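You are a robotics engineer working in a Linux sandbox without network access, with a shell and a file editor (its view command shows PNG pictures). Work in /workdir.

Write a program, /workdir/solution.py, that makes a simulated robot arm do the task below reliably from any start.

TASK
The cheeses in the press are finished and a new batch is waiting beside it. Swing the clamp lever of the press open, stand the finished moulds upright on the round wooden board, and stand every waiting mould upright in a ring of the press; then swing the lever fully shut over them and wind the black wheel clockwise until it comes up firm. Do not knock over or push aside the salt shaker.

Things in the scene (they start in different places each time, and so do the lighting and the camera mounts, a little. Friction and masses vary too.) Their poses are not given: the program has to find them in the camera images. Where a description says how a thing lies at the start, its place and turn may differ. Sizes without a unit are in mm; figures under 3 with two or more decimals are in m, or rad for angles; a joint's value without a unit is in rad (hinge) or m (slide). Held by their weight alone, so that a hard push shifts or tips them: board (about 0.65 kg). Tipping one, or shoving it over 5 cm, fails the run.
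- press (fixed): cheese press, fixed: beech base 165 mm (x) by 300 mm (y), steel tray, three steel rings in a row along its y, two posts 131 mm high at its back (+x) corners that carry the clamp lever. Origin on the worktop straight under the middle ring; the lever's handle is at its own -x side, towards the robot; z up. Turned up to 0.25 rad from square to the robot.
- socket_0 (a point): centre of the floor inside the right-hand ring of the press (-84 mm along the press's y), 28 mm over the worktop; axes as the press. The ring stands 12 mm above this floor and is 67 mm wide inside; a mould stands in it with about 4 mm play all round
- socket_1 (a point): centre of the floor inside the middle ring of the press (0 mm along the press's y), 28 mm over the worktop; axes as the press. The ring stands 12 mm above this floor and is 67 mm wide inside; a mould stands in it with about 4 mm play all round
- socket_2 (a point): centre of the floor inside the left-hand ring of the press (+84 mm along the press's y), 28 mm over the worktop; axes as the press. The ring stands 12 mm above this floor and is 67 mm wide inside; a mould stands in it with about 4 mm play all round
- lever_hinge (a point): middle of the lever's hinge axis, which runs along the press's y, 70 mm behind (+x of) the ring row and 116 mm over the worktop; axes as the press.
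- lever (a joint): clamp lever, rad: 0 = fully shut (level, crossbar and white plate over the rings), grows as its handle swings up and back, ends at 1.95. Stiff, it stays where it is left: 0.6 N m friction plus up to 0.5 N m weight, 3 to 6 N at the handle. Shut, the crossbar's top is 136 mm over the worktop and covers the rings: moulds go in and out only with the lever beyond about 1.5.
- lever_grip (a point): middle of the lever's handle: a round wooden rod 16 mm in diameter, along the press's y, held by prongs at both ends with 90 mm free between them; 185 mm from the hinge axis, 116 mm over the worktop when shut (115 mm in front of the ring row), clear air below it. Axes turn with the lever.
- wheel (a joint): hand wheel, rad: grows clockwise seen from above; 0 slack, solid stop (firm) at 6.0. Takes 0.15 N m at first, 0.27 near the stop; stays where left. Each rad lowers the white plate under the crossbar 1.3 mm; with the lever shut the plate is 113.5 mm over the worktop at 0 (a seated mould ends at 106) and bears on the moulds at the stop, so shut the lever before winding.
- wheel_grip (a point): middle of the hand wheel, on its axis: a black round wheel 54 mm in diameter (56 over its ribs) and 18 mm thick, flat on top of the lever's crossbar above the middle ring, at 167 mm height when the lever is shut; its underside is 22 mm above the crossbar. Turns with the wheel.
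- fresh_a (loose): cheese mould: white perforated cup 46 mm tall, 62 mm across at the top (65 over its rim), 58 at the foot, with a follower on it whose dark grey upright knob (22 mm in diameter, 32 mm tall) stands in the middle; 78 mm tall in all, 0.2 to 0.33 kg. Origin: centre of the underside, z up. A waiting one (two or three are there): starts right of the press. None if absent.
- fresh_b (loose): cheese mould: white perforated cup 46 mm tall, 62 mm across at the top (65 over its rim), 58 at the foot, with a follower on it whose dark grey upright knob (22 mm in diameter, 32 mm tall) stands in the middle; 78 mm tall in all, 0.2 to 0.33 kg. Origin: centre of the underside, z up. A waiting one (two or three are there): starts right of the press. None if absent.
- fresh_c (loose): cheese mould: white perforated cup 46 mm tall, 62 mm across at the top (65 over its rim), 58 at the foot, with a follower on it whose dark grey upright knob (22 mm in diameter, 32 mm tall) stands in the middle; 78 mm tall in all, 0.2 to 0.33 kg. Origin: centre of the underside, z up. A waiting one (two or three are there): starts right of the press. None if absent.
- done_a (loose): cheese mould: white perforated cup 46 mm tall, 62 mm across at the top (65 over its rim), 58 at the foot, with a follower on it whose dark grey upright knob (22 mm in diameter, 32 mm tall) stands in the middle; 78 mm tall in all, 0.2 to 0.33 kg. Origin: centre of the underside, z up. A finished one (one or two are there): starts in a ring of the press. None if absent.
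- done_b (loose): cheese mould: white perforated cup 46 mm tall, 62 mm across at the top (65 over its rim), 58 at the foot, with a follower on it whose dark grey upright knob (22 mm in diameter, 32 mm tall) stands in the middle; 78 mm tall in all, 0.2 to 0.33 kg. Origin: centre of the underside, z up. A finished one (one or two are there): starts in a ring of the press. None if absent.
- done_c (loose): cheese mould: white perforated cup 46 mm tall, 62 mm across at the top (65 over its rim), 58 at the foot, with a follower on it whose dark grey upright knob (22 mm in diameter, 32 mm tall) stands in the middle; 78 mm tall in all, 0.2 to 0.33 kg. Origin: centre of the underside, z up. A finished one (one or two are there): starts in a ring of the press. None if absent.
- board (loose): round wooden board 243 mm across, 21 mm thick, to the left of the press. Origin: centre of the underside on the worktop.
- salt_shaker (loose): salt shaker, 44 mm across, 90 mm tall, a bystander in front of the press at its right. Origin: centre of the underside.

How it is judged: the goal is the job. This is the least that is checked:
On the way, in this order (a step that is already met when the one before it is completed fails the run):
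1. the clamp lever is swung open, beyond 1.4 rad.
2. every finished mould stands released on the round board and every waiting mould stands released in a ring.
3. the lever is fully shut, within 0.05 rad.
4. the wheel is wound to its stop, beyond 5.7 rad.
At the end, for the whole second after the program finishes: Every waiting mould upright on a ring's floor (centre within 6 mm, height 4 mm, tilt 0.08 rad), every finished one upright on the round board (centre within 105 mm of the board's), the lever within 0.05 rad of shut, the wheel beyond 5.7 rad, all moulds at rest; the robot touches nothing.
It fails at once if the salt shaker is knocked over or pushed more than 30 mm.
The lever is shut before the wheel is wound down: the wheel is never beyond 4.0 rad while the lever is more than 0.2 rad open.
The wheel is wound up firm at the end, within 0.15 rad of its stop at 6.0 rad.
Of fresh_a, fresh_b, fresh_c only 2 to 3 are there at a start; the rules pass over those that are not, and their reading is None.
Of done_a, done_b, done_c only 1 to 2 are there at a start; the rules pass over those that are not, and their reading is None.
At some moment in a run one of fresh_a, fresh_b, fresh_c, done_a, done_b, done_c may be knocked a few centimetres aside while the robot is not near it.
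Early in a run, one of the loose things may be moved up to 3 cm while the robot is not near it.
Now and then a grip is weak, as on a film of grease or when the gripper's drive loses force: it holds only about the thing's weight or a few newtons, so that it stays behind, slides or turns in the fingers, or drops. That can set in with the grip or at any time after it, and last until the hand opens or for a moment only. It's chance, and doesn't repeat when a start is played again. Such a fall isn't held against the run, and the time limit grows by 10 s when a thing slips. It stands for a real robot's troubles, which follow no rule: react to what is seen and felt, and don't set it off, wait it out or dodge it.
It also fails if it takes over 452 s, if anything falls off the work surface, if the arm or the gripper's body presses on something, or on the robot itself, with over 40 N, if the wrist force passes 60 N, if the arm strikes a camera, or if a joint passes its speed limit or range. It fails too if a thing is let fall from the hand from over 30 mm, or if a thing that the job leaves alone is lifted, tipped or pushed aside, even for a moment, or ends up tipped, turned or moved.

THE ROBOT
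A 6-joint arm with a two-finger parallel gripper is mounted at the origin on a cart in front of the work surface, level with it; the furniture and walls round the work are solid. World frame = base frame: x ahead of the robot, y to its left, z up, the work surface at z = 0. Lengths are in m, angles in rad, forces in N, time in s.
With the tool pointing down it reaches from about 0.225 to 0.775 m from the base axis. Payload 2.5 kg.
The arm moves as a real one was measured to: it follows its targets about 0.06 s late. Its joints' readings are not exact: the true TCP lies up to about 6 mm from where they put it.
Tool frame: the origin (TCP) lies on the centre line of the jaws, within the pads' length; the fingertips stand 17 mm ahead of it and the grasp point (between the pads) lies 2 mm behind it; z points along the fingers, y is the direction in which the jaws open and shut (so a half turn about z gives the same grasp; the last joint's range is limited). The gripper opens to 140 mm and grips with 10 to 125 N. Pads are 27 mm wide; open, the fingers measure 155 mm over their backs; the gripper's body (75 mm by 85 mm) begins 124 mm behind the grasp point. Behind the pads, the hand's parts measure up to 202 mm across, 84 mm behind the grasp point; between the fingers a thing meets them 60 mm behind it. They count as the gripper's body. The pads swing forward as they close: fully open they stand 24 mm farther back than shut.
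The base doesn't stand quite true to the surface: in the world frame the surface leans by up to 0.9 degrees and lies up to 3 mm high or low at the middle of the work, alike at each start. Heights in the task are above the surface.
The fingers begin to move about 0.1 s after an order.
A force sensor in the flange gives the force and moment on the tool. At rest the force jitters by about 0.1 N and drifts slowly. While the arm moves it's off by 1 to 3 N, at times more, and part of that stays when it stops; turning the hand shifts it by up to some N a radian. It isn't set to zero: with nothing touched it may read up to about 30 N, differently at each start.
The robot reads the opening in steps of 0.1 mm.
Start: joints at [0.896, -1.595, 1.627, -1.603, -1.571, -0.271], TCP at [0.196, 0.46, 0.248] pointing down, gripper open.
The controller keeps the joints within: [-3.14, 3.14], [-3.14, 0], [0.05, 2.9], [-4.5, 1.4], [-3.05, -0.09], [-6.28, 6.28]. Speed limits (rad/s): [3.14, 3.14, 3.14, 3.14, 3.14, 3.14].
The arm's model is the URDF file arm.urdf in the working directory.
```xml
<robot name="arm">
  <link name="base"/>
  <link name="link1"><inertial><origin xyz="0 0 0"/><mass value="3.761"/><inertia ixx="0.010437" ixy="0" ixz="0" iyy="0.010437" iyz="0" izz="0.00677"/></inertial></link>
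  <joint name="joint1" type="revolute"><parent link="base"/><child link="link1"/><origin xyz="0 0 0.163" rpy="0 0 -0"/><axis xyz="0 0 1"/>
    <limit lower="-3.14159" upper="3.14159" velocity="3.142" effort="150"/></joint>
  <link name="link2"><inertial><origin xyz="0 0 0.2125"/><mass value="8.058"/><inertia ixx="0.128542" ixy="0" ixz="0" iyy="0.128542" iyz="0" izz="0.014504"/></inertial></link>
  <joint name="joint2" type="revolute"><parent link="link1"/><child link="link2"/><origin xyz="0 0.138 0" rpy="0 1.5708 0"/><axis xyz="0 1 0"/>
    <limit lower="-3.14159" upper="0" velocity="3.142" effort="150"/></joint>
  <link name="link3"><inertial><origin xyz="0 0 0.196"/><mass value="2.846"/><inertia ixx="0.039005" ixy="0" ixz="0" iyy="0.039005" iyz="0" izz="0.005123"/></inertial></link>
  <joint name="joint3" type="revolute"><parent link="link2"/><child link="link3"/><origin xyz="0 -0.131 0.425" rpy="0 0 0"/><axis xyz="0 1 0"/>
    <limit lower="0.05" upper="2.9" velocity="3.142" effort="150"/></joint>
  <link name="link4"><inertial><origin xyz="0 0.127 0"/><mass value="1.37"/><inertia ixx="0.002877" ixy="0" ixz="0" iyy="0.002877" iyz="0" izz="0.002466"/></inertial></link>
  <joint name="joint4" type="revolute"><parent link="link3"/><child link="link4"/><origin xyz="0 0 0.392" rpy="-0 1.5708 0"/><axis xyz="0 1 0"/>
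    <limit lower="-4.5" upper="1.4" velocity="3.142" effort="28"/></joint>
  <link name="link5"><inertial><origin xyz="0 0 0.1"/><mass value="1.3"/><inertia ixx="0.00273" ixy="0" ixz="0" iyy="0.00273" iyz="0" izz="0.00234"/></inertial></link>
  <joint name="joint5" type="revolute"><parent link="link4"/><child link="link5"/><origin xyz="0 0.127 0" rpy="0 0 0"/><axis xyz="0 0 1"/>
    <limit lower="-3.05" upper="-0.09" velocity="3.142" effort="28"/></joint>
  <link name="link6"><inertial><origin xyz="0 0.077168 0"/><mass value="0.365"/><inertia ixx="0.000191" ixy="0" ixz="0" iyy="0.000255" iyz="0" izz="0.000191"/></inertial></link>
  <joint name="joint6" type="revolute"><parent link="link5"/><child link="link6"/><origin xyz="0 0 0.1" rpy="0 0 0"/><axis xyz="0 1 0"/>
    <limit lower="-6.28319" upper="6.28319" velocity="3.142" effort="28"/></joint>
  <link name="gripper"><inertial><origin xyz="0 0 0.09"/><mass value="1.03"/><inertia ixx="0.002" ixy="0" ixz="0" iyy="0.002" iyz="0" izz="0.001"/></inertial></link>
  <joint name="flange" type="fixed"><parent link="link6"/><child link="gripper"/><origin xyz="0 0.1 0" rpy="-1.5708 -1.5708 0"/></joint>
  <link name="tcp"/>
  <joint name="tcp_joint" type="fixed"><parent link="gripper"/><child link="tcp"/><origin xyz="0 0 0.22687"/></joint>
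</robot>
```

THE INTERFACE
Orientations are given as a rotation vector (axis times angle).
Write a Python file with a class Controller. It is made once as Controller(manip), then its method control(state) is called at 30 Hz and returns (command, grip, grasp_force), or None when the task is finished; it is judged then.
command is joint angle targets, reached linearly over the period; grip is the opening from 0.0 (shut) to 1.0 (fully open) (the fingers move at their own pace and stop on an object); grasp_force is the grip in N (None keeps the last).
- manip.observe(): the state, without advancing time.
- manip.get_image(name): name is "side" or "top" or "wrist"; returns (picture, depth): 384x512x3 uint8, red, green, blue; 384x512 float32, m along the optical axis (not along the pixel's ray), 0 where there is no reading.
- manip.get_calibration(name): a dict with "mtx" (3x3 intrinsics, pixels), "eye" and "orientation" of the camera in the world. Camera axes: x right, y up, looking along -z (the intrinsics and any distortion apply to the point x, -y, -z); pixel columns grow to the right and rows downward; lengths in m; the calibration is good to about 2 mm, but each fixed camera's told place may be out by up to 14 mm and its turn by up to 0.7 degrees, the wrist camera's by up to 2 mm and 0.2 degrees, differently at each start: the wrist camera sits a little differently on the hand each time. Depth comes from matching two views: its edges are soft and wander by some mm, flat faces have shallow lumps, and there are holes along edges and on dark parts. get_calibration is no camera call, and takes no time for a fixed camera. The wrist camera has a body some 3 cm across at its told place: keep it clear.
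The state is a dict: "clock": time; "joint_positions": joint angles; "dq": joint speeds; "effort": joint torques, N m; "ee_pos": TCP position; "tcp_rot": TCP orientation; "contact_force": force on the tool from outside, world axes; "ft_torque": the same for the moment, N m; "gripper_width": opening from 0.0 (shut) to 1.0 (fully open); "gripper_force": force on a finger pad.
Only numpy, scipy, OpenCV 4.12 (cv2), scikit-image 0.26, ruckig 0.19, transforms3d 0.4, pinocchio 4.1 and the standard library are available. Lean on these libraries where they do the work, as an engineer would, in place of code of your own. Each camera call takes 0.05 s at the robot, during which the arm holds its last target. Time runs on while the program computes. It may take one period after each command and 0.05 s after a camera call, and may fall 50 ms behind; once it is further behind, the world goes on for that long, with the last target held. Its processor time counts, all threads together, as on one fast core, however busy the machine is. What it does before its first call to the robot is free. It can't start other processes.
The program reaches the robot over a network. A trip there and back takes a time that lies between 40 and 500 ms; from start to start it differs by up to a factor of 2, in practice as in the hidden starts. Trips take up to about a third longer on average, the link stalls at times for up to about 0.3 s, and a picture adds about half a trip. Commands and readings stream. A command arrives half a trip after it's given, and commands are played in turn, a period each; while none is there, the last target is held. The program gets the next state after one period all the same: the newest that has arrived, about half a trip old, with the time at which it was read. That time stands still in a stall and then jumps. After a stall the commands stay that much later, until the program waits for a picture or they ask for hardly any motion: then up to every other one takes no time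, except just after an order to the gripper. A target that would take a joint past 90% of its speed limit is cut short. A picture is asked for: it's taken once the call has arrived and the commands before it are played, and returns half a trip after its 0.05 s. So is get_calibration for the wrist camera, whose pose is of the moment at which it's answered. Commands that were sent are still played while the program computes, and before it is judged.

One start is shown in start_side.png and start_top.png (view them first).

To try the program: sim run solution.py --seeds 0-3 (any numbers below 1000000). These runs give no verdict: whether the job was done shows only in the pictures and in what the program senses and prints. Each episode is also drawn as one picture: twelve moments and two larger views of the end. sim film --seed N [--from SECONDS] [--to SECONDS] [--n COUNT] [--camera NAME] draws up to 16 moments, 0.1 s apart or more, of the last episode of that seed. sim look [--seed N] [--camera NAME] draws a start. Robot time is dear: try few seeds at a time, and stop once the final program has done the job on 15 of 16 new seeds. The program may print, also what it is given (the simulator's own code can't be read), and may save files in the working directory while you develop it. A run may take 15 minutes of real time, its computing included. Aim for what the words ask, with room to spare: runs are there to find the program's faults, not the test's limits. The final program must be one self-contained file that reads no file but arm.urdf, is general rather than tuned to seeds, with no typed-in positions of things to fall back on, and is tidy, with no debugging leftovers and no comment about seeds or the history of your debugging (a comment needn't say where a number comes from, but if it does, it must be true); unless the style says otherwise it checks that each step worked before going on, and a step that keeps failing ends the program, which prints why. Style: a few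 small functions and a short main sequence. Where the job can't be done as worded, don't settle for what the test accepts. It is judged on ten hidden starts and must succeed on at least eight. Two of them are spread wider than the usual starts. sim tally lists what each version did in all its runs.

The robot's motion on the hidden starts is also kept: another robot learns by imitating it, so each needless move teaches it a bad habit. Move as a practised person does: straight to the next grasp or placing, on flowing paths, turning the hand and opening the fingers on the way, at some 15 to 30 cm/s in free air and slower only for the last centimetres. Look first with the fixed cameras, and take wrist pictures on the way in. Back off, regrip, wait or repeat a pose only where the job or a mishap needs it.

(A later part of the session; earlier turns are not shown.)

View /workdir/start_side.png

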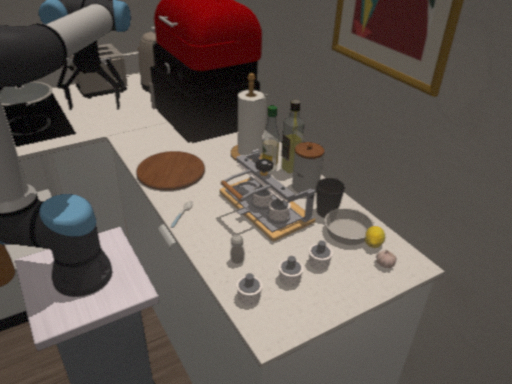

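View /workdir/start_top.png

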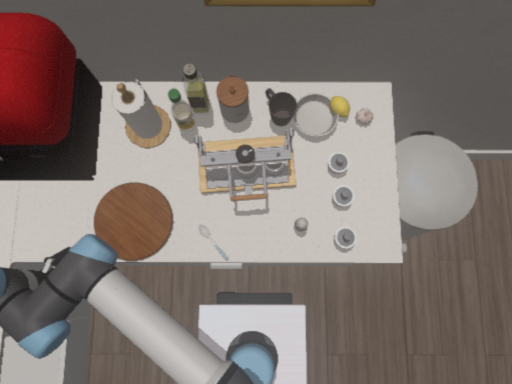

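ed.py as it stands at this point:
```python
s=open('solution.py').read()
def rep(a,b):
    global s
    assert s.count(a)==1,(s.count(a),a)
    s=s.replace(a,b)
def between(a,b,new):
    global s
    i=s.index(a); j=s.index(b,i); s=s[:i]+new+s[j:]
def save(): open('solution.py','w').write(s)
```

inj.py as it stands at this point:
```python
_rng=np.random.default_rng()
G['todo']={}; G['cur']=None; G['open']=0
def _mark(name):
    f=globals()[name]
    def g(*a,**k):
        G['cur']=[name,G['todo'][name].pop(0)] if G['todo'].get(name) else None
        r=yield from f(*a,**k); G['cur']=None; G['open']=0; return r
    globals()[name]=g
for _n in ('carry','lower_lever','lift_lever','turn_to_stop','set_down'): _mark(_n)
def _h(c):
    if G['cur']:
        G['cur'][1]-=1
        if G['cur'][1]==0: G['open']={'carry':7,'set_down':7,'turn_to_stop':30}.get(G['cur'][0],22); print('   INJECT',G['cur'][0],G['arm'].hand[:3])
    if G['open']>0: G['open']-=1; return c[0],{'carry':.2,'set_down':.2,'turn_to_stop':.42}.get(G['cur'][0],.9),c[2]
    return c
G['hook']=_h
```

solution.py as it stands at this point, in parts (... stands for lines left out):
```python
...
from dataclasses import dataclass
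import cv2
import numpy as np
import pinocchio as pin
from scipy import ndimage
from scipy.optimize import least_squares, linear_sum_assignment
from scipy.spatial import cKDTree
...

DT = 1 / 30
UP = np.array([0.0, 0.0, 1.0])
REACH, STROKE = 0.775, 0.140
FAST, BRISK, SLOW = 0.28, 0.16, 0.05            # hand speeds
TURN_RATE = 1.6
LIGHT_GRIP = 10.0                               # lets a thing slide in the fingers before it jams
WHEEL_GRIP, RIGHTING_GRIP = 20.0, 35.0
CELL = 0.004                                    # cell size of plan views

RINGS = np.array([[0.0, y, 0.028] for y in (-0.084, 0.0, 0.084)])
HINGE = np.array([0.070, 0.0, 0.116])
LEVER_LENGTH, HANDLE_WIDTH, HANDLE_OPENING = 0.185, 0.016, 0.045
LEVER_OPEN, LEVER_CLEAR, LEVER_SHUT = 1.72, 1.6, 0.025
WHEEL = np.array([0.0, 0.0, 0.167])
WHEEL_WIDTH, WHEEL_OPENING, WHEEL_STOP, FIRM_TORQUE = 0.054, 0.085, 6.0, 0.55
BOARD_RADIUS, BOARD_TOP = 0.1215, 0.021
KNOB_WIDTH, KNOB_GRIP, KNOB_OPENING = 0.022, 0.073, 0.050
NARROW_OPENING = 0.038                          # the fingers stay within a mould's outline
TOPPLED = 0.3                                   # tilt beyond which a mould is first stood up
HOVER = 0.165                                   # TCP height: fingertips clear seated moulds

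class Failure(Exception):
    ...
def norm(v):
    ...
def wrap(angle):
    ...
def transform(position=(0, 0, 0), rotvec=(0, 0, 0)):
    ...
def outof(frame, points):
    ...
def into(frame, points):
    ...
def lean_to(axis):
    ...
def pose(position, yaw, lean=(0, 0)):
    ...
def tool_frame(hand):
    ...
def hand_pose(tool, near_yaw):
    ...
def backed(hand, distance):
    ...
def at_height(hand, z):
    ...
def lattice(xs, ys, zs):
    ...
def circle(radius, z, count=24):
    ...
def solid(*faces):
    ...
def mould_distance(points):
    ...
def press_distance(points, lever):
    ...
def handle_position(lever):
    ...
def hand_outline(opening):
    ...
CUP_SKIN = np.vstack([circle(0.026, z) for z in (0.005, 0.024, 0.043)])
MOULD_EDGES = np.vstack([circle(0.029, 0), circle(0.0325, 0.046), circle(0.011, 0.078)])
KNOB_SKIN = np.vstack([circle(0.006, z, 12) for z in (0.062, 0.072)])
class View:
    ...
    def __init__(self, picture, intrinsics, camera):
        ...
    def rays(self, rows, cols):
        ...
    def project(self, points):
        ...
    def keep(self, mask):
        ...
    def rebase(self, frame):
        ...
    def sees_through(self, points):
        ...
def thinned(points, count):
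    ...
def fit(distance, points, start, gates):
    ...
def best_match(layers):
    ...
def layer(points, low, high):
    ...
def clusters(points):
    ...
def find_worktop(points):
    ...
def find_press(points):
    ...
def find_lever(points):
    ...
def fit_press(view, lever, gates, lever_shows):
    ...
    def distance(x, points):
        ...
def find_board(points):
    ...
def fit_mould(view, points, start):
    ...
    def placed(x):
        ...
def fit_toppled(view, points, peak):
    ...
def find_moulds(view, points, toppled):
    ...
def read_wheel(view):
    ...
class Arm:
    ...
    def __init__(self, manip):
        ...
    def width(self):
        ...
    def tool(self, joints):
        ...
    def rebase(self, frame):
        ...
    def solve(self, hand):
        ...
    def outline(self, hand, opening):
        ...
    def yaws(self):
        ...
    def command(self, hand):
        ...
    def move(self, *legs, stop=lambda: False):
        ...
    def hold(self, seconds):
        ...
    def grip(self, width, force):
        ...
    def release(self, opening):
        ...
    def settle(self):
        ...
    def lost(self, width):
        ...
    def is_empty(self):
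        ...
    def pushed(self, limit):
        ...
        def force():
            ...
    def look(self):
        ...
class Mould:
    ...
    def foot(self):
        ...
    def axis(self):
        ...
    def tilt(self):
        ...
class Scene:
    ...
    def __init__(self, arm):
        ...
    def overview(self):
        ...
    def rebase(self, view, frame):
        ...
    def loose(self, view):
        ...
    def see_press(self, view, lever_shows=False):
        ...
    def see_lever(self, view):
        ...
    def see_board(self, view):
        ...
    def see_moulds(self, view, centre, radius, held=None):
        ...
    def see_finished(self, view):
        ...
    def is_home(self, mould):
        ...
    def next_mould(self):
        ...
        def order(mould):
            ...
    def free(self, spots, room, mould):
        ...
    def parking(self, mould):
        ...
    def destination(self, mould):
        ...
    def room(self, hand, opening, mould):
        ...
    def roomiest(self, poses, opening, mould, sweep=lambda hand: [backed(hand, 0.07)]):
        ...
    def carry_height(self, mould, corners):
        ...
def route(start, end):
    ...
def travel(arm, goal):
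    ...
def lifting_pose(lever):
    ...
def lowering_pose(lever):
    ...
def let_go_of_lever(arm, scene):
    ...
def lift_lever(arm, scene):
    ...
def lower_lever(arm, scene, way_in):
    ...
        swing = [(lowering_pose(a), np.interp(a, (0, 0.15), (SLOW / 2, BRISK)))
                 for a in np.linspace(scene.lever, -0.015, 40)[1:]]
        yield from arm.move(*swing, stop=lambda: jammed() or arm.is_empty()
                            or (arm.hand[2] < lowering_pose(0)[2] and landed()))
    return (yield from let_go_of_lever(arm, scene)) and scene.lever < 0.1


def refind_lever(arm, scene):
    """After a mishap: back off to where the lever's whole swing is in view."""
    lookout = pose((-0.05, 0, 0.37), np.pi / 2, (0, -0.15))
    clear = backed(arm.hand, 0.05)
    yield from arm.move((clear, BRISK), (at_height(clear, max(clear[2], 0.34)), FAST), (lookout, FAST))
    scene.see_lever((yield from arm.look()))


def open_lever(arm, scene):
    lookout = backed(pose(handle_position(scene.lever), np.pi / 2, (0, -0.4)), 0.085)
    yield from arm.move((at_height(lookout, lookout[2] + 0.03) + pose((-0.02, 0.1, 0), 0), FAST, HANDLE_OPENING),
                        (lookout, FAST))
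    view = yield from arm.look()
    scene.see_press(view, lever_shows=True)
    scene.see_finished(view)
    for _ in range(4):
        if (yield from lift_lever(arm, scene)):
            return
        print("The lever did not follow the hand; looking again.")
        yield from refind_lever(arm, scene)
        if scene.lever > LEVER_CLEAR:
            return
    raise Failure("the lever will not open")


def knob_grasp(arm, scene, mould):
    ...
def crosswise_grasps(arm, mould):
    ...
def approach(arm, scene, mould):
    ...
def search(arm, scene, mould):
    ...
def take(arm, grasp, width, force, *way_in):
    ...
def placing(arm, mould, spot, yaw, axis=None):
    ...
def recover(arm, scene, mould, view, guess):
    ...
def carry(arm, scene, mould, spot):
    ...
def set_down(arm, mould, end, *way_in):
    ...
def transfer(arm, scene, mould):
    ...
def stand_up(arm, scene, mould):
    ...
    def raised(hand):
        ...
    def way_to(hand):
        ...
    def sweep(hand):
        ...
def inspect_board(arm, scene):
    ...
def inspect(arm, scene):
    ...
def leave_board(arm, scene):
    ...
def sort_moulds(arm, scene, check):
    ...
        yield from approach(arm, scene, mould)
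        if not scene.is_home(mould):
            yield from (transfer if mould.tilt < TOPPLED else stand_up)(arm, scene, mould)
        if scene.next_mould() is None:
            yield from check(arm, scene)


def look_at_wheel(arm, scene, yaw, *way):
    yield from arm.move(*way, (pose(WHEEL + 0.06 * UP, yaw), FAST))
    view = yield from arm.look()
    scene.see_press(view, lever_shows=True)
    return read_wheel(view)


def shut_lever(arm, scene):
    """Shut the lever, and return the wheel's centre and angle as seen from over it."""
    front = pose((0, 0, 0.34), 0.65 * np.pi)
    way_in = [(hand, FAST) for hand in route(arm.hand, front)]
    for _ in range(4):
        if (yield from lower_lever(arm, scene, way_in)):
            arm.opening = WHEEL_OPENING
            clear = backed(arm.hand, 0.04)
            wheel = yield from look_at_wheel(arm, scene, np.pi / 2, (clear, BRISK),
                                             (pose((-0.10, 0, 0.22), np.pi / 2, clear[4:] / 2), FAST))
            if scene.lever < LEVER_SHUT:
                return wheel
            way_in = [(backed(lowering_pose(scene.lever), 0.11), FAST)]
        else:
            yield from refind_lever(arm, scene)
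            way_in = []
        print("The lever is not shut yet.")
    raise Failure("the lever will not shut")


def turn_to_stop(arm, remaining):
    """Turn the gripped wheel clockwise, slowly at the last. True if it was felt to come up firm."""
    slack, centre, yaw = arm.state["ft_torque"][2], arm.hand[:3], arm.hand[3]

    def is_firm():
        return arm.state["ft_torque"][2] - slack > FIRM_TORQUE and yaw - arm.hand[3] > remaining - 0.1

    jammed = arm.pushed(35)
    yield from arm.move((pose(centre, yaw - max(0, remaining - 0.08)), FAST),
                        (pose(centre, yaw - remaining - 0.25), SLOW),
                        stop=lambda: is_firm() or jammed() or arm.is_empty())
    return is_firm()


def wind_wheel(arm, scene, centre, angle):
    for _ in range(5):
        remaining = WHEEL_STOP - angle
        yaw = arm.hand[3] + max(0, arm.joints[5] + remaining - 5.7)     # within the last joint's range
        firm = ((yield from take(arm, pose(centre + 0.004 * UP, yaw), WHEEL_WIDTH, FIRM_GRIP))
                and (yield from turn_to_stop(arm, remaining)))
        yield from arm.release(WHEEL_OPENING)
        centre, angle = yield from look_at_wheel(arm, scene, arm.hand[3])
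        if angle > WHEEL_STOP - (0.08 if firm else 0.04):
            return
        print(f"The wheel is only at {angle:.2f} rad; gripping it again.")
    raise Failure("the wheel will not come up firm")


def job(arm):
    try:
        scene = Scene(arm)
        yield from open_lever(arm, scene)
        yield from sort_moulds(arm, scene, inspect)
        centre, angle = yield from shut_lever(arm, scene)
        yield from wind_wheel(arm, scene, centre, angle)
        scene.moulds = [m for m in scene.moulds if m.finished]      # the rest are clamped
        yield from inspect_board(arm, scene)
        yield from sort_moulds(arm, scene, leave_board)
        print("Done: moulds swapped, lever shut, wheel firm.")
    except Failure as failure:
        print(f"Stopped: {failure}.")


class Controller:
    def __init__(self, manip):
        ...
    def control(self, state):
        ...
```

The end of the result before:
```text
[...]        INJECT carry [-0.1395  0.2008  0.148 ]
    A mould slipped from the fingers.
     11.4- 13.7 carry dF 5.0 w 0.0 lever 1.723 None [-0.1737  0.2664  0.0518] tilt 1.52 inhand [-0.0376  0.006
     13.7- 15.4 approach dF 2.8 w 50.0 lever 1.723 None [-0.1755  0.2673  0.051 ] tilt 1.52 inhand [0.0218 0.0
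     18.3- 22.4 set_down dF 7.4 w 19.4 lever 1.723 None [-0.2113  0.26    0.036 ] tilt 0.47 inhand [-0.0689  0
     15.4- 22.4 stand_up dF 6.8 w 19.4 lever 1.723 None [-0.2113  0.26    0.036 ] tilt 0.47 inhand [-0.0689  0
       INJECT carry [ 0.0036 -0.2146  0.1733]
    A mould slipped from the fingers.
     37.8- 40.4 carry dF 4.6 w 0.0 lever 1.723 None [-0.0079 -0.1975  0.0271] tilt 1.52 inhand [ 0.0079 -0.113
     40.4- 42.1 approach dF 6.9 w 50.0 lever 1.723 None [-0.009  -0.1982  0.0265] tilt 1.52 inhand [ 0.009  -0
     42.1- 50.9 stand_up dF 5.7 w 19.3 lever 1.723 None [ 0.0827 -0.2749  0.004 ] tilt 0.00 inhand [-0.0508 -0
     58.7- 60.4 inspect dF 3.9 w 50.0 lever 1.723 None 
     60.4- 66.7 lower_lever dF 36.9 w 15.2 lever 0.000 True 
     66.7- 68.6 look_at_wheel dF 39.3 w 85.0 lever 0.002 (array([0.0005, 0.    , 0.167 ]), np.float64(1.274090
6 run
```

```bash
cd /workdir; python - <<'E'
from ed import *
rep("FIRM_GRIP","WHEEL_GRIP")
between("def look_at_wheel","def turn_to_stop",'''def shut_lever(arm, scene):
    """Shut the lever, and return the picture from over the wheel that confirms it."""
    way_in = [(hand, FAST) for hand in route(arm.hand, pose((0, 0, 0.34), 0.65 * np.pi))]
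    for _ in range(4):
        if (yield from lower_lever(arm, scene, way_in)):
            over = pose(WHEEL_LOOKOUT, np.pi / 2)
            yield from arm.move((backed(arm.hand, 0.03), BRISK), (at_height(arm.hand, over[2] - 0.01), FAST),
                                (over, FAST, WHEEL_OPENING))
            view = yield from arm.look()
            scene.see_lever(view)
            if scene.lever < LEVER_SHUT:
                return view
            way_in = [(at_height(lowering_pose(scene.lever), over[2]), FAST)]
        else:
            yield from refind_lever(arm, scene)
            way_in = [(backed(lowering_pose(scene.lever), 0.08), FAST)]
        print("The lever is not shut yet.")
    raise Failure("the lever will not shut")


''')
between("def wind_wheel","def job",'''def wind_wheel(arm, scene, view):
    """Wind the wheel, seen in view, until its mark shows it at the stop."""
    centre, angle = read_wheel(view)
    for _ in range(5):
        remaining = WHEEL_STOP - angle
        yaw = arm.hand[3] + max(0, arm.joints[5] + remaining - 5.7)     # within the last joint's range
        firm = ((yield from take(arm, pose(centre + 0.004 * UP, yaw), WHEEL_WIDTH, WHEEL_GRIP))
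                and (yield from turn_to_stop(arm, remaining)))
        yield from arm.release(WHEEL_OPENING)
        yield from arm.move((pose(WHEEL_LOOKOUT, arm.hand[3]), FAST))
        view = yield from arm.look()
        scene.see_press(view, lever_shows=True)
        centre, angle = read_wheel(view)
        if angle > WHEEL_STOP - (0.08 if firm else 0.04):
            return
        print(f"The wheel is only at {angle:.2f} rad; gripping it again.")
    raise Failure("the wheel will not come up firm")


''')
rep('''        centre, angle = yield from shut_lever(arm, scene)
        yield from wind_wheel(arm, scene, centre, angle)''','''        view = yield from shut_lever(arm, scene)
        yield from wind_wheel(arm, scene, view)''')
rep("WHEEL_WIDTH, WHEEL_OPENING,","WHEEL_LOOKOUT = WHEEL + 0.07 * UP\nWHEEL_WIDTH, WHEEL_OPENING,")
save()
E
cat >> devtail.py <<'E'
_rw=read_wheel
def read_wheel(v):
    r=_rw(v); print('   wheel',r[0],round(r[1],3),'lever',round(G['scene'].lever,3)); return r
_w('refind_lever')
E
sed -i "s/'turn_to_stop':30}.get(G\['cur'\]\[0\],22)/'turn_to_stop':30}.get(G['cur'][0],300)/; s/.get(G\['cur'\]\[0\],.9)/.get(G['cur'][0],max(c[1],G['lw'] if G['cur'][0]=='lower_lever' else .55))/" inj.py
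(cat solution.py devtail.py inj.py; echo "G['lw']=_rng.choice([.125,.125,.3]);G['todo']={'lift_lever':[int(_rng.integers(35,70))],'lower_lever':[int(_rng.integers(115,140))],'turn_to_stop':[40]}") > dev.py; sim run dev.py --seeds 14-16 > o.txt;  grep -v -E " (take|approach|set_down|carry) dF 1?[0-9]\..*(True|tilt 0.0)|drawn|press |printed" o.txt | cut -c1-130
```

```text
seed 14: ran (78.18 s, 1.05 s of it while the program computed)
  peaks (forces smoothed over 0.04 s; joint_speed as a share of its limit): {'wrist_N': 11.58, 'joint_speed': 0.53}
       INJECT lift_lever [-0.1001 -0.      0.1513]
      3.8-  7.4 lift_lever dF 9.9 w 77.0 lever 1.723 False 
    The lever did not follow the hand; looking again.
      7.4-  9.3 refind_lever dF 2.2 w 44.9 lever 0.271 None 
      9.3- 13.1 lift_lever dF 12.5 w 15.4 lever 1.723 True 
     47.4- 49.1 inspect dF 3.4 w 50.0 lever 1.723 None 
       INJECT lower_lever [-0.0847 -0.      0.2116]
     49.1- 55.3 lower_lever dF 15.9 w 42.0 lever 0.000 False 
     55.3- 57.6 refind_lever dF 2.4 w 44.9 lever 0.345 None 
    The lever is not shut yet.
     57.6- 61.1 lower_lever dF 5.6 w 15.2 lever 0.000 True 
       wheel [0.0005 0.     0.167 ] 1.134 lever 0.01
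       INJECT turn_to_stop [0.0005 0.     0.171 ]
       wheel [-0.0005 -0.0005  0.167 ] 4.643 lever 0.0
    The wheel is only at 4.64 rad; gripping it again.
       wheel [0.    0.    0.167] 6.021 lever 0.005
     63.1- 76.0 wind_wheel dF 14.3 w 85.0 lever 0.005 None 
    Done: moulds swapped, lever shut, wheel firm.
    id 2011608
seed 15: stopped at 6.08 s: the force at the wrist passed 60 N (6.08 s, 0.33 s of it while the program computed)
  peaks (forces smoothed over 0.04 s; joint_speed as a share of its limit): {'wrist_N': 62.25, 'joint_speed': 0.39}
       INJECT lift_lever [-0.0862 -0.      0.1984]
seed 16: stopped at 6.18 s: the force at the wrist passed 60 N (6.18 s, 0.18 s of it while the program computed)
  peaks (forces smoothed over 0.04 s; joint_speed as a share of its limit): {'wrist_N': 61.55, 'joint_speed': 0.4}
       INJECT lift_lever [-0.0892 -0.      0.1914]
3 run
```

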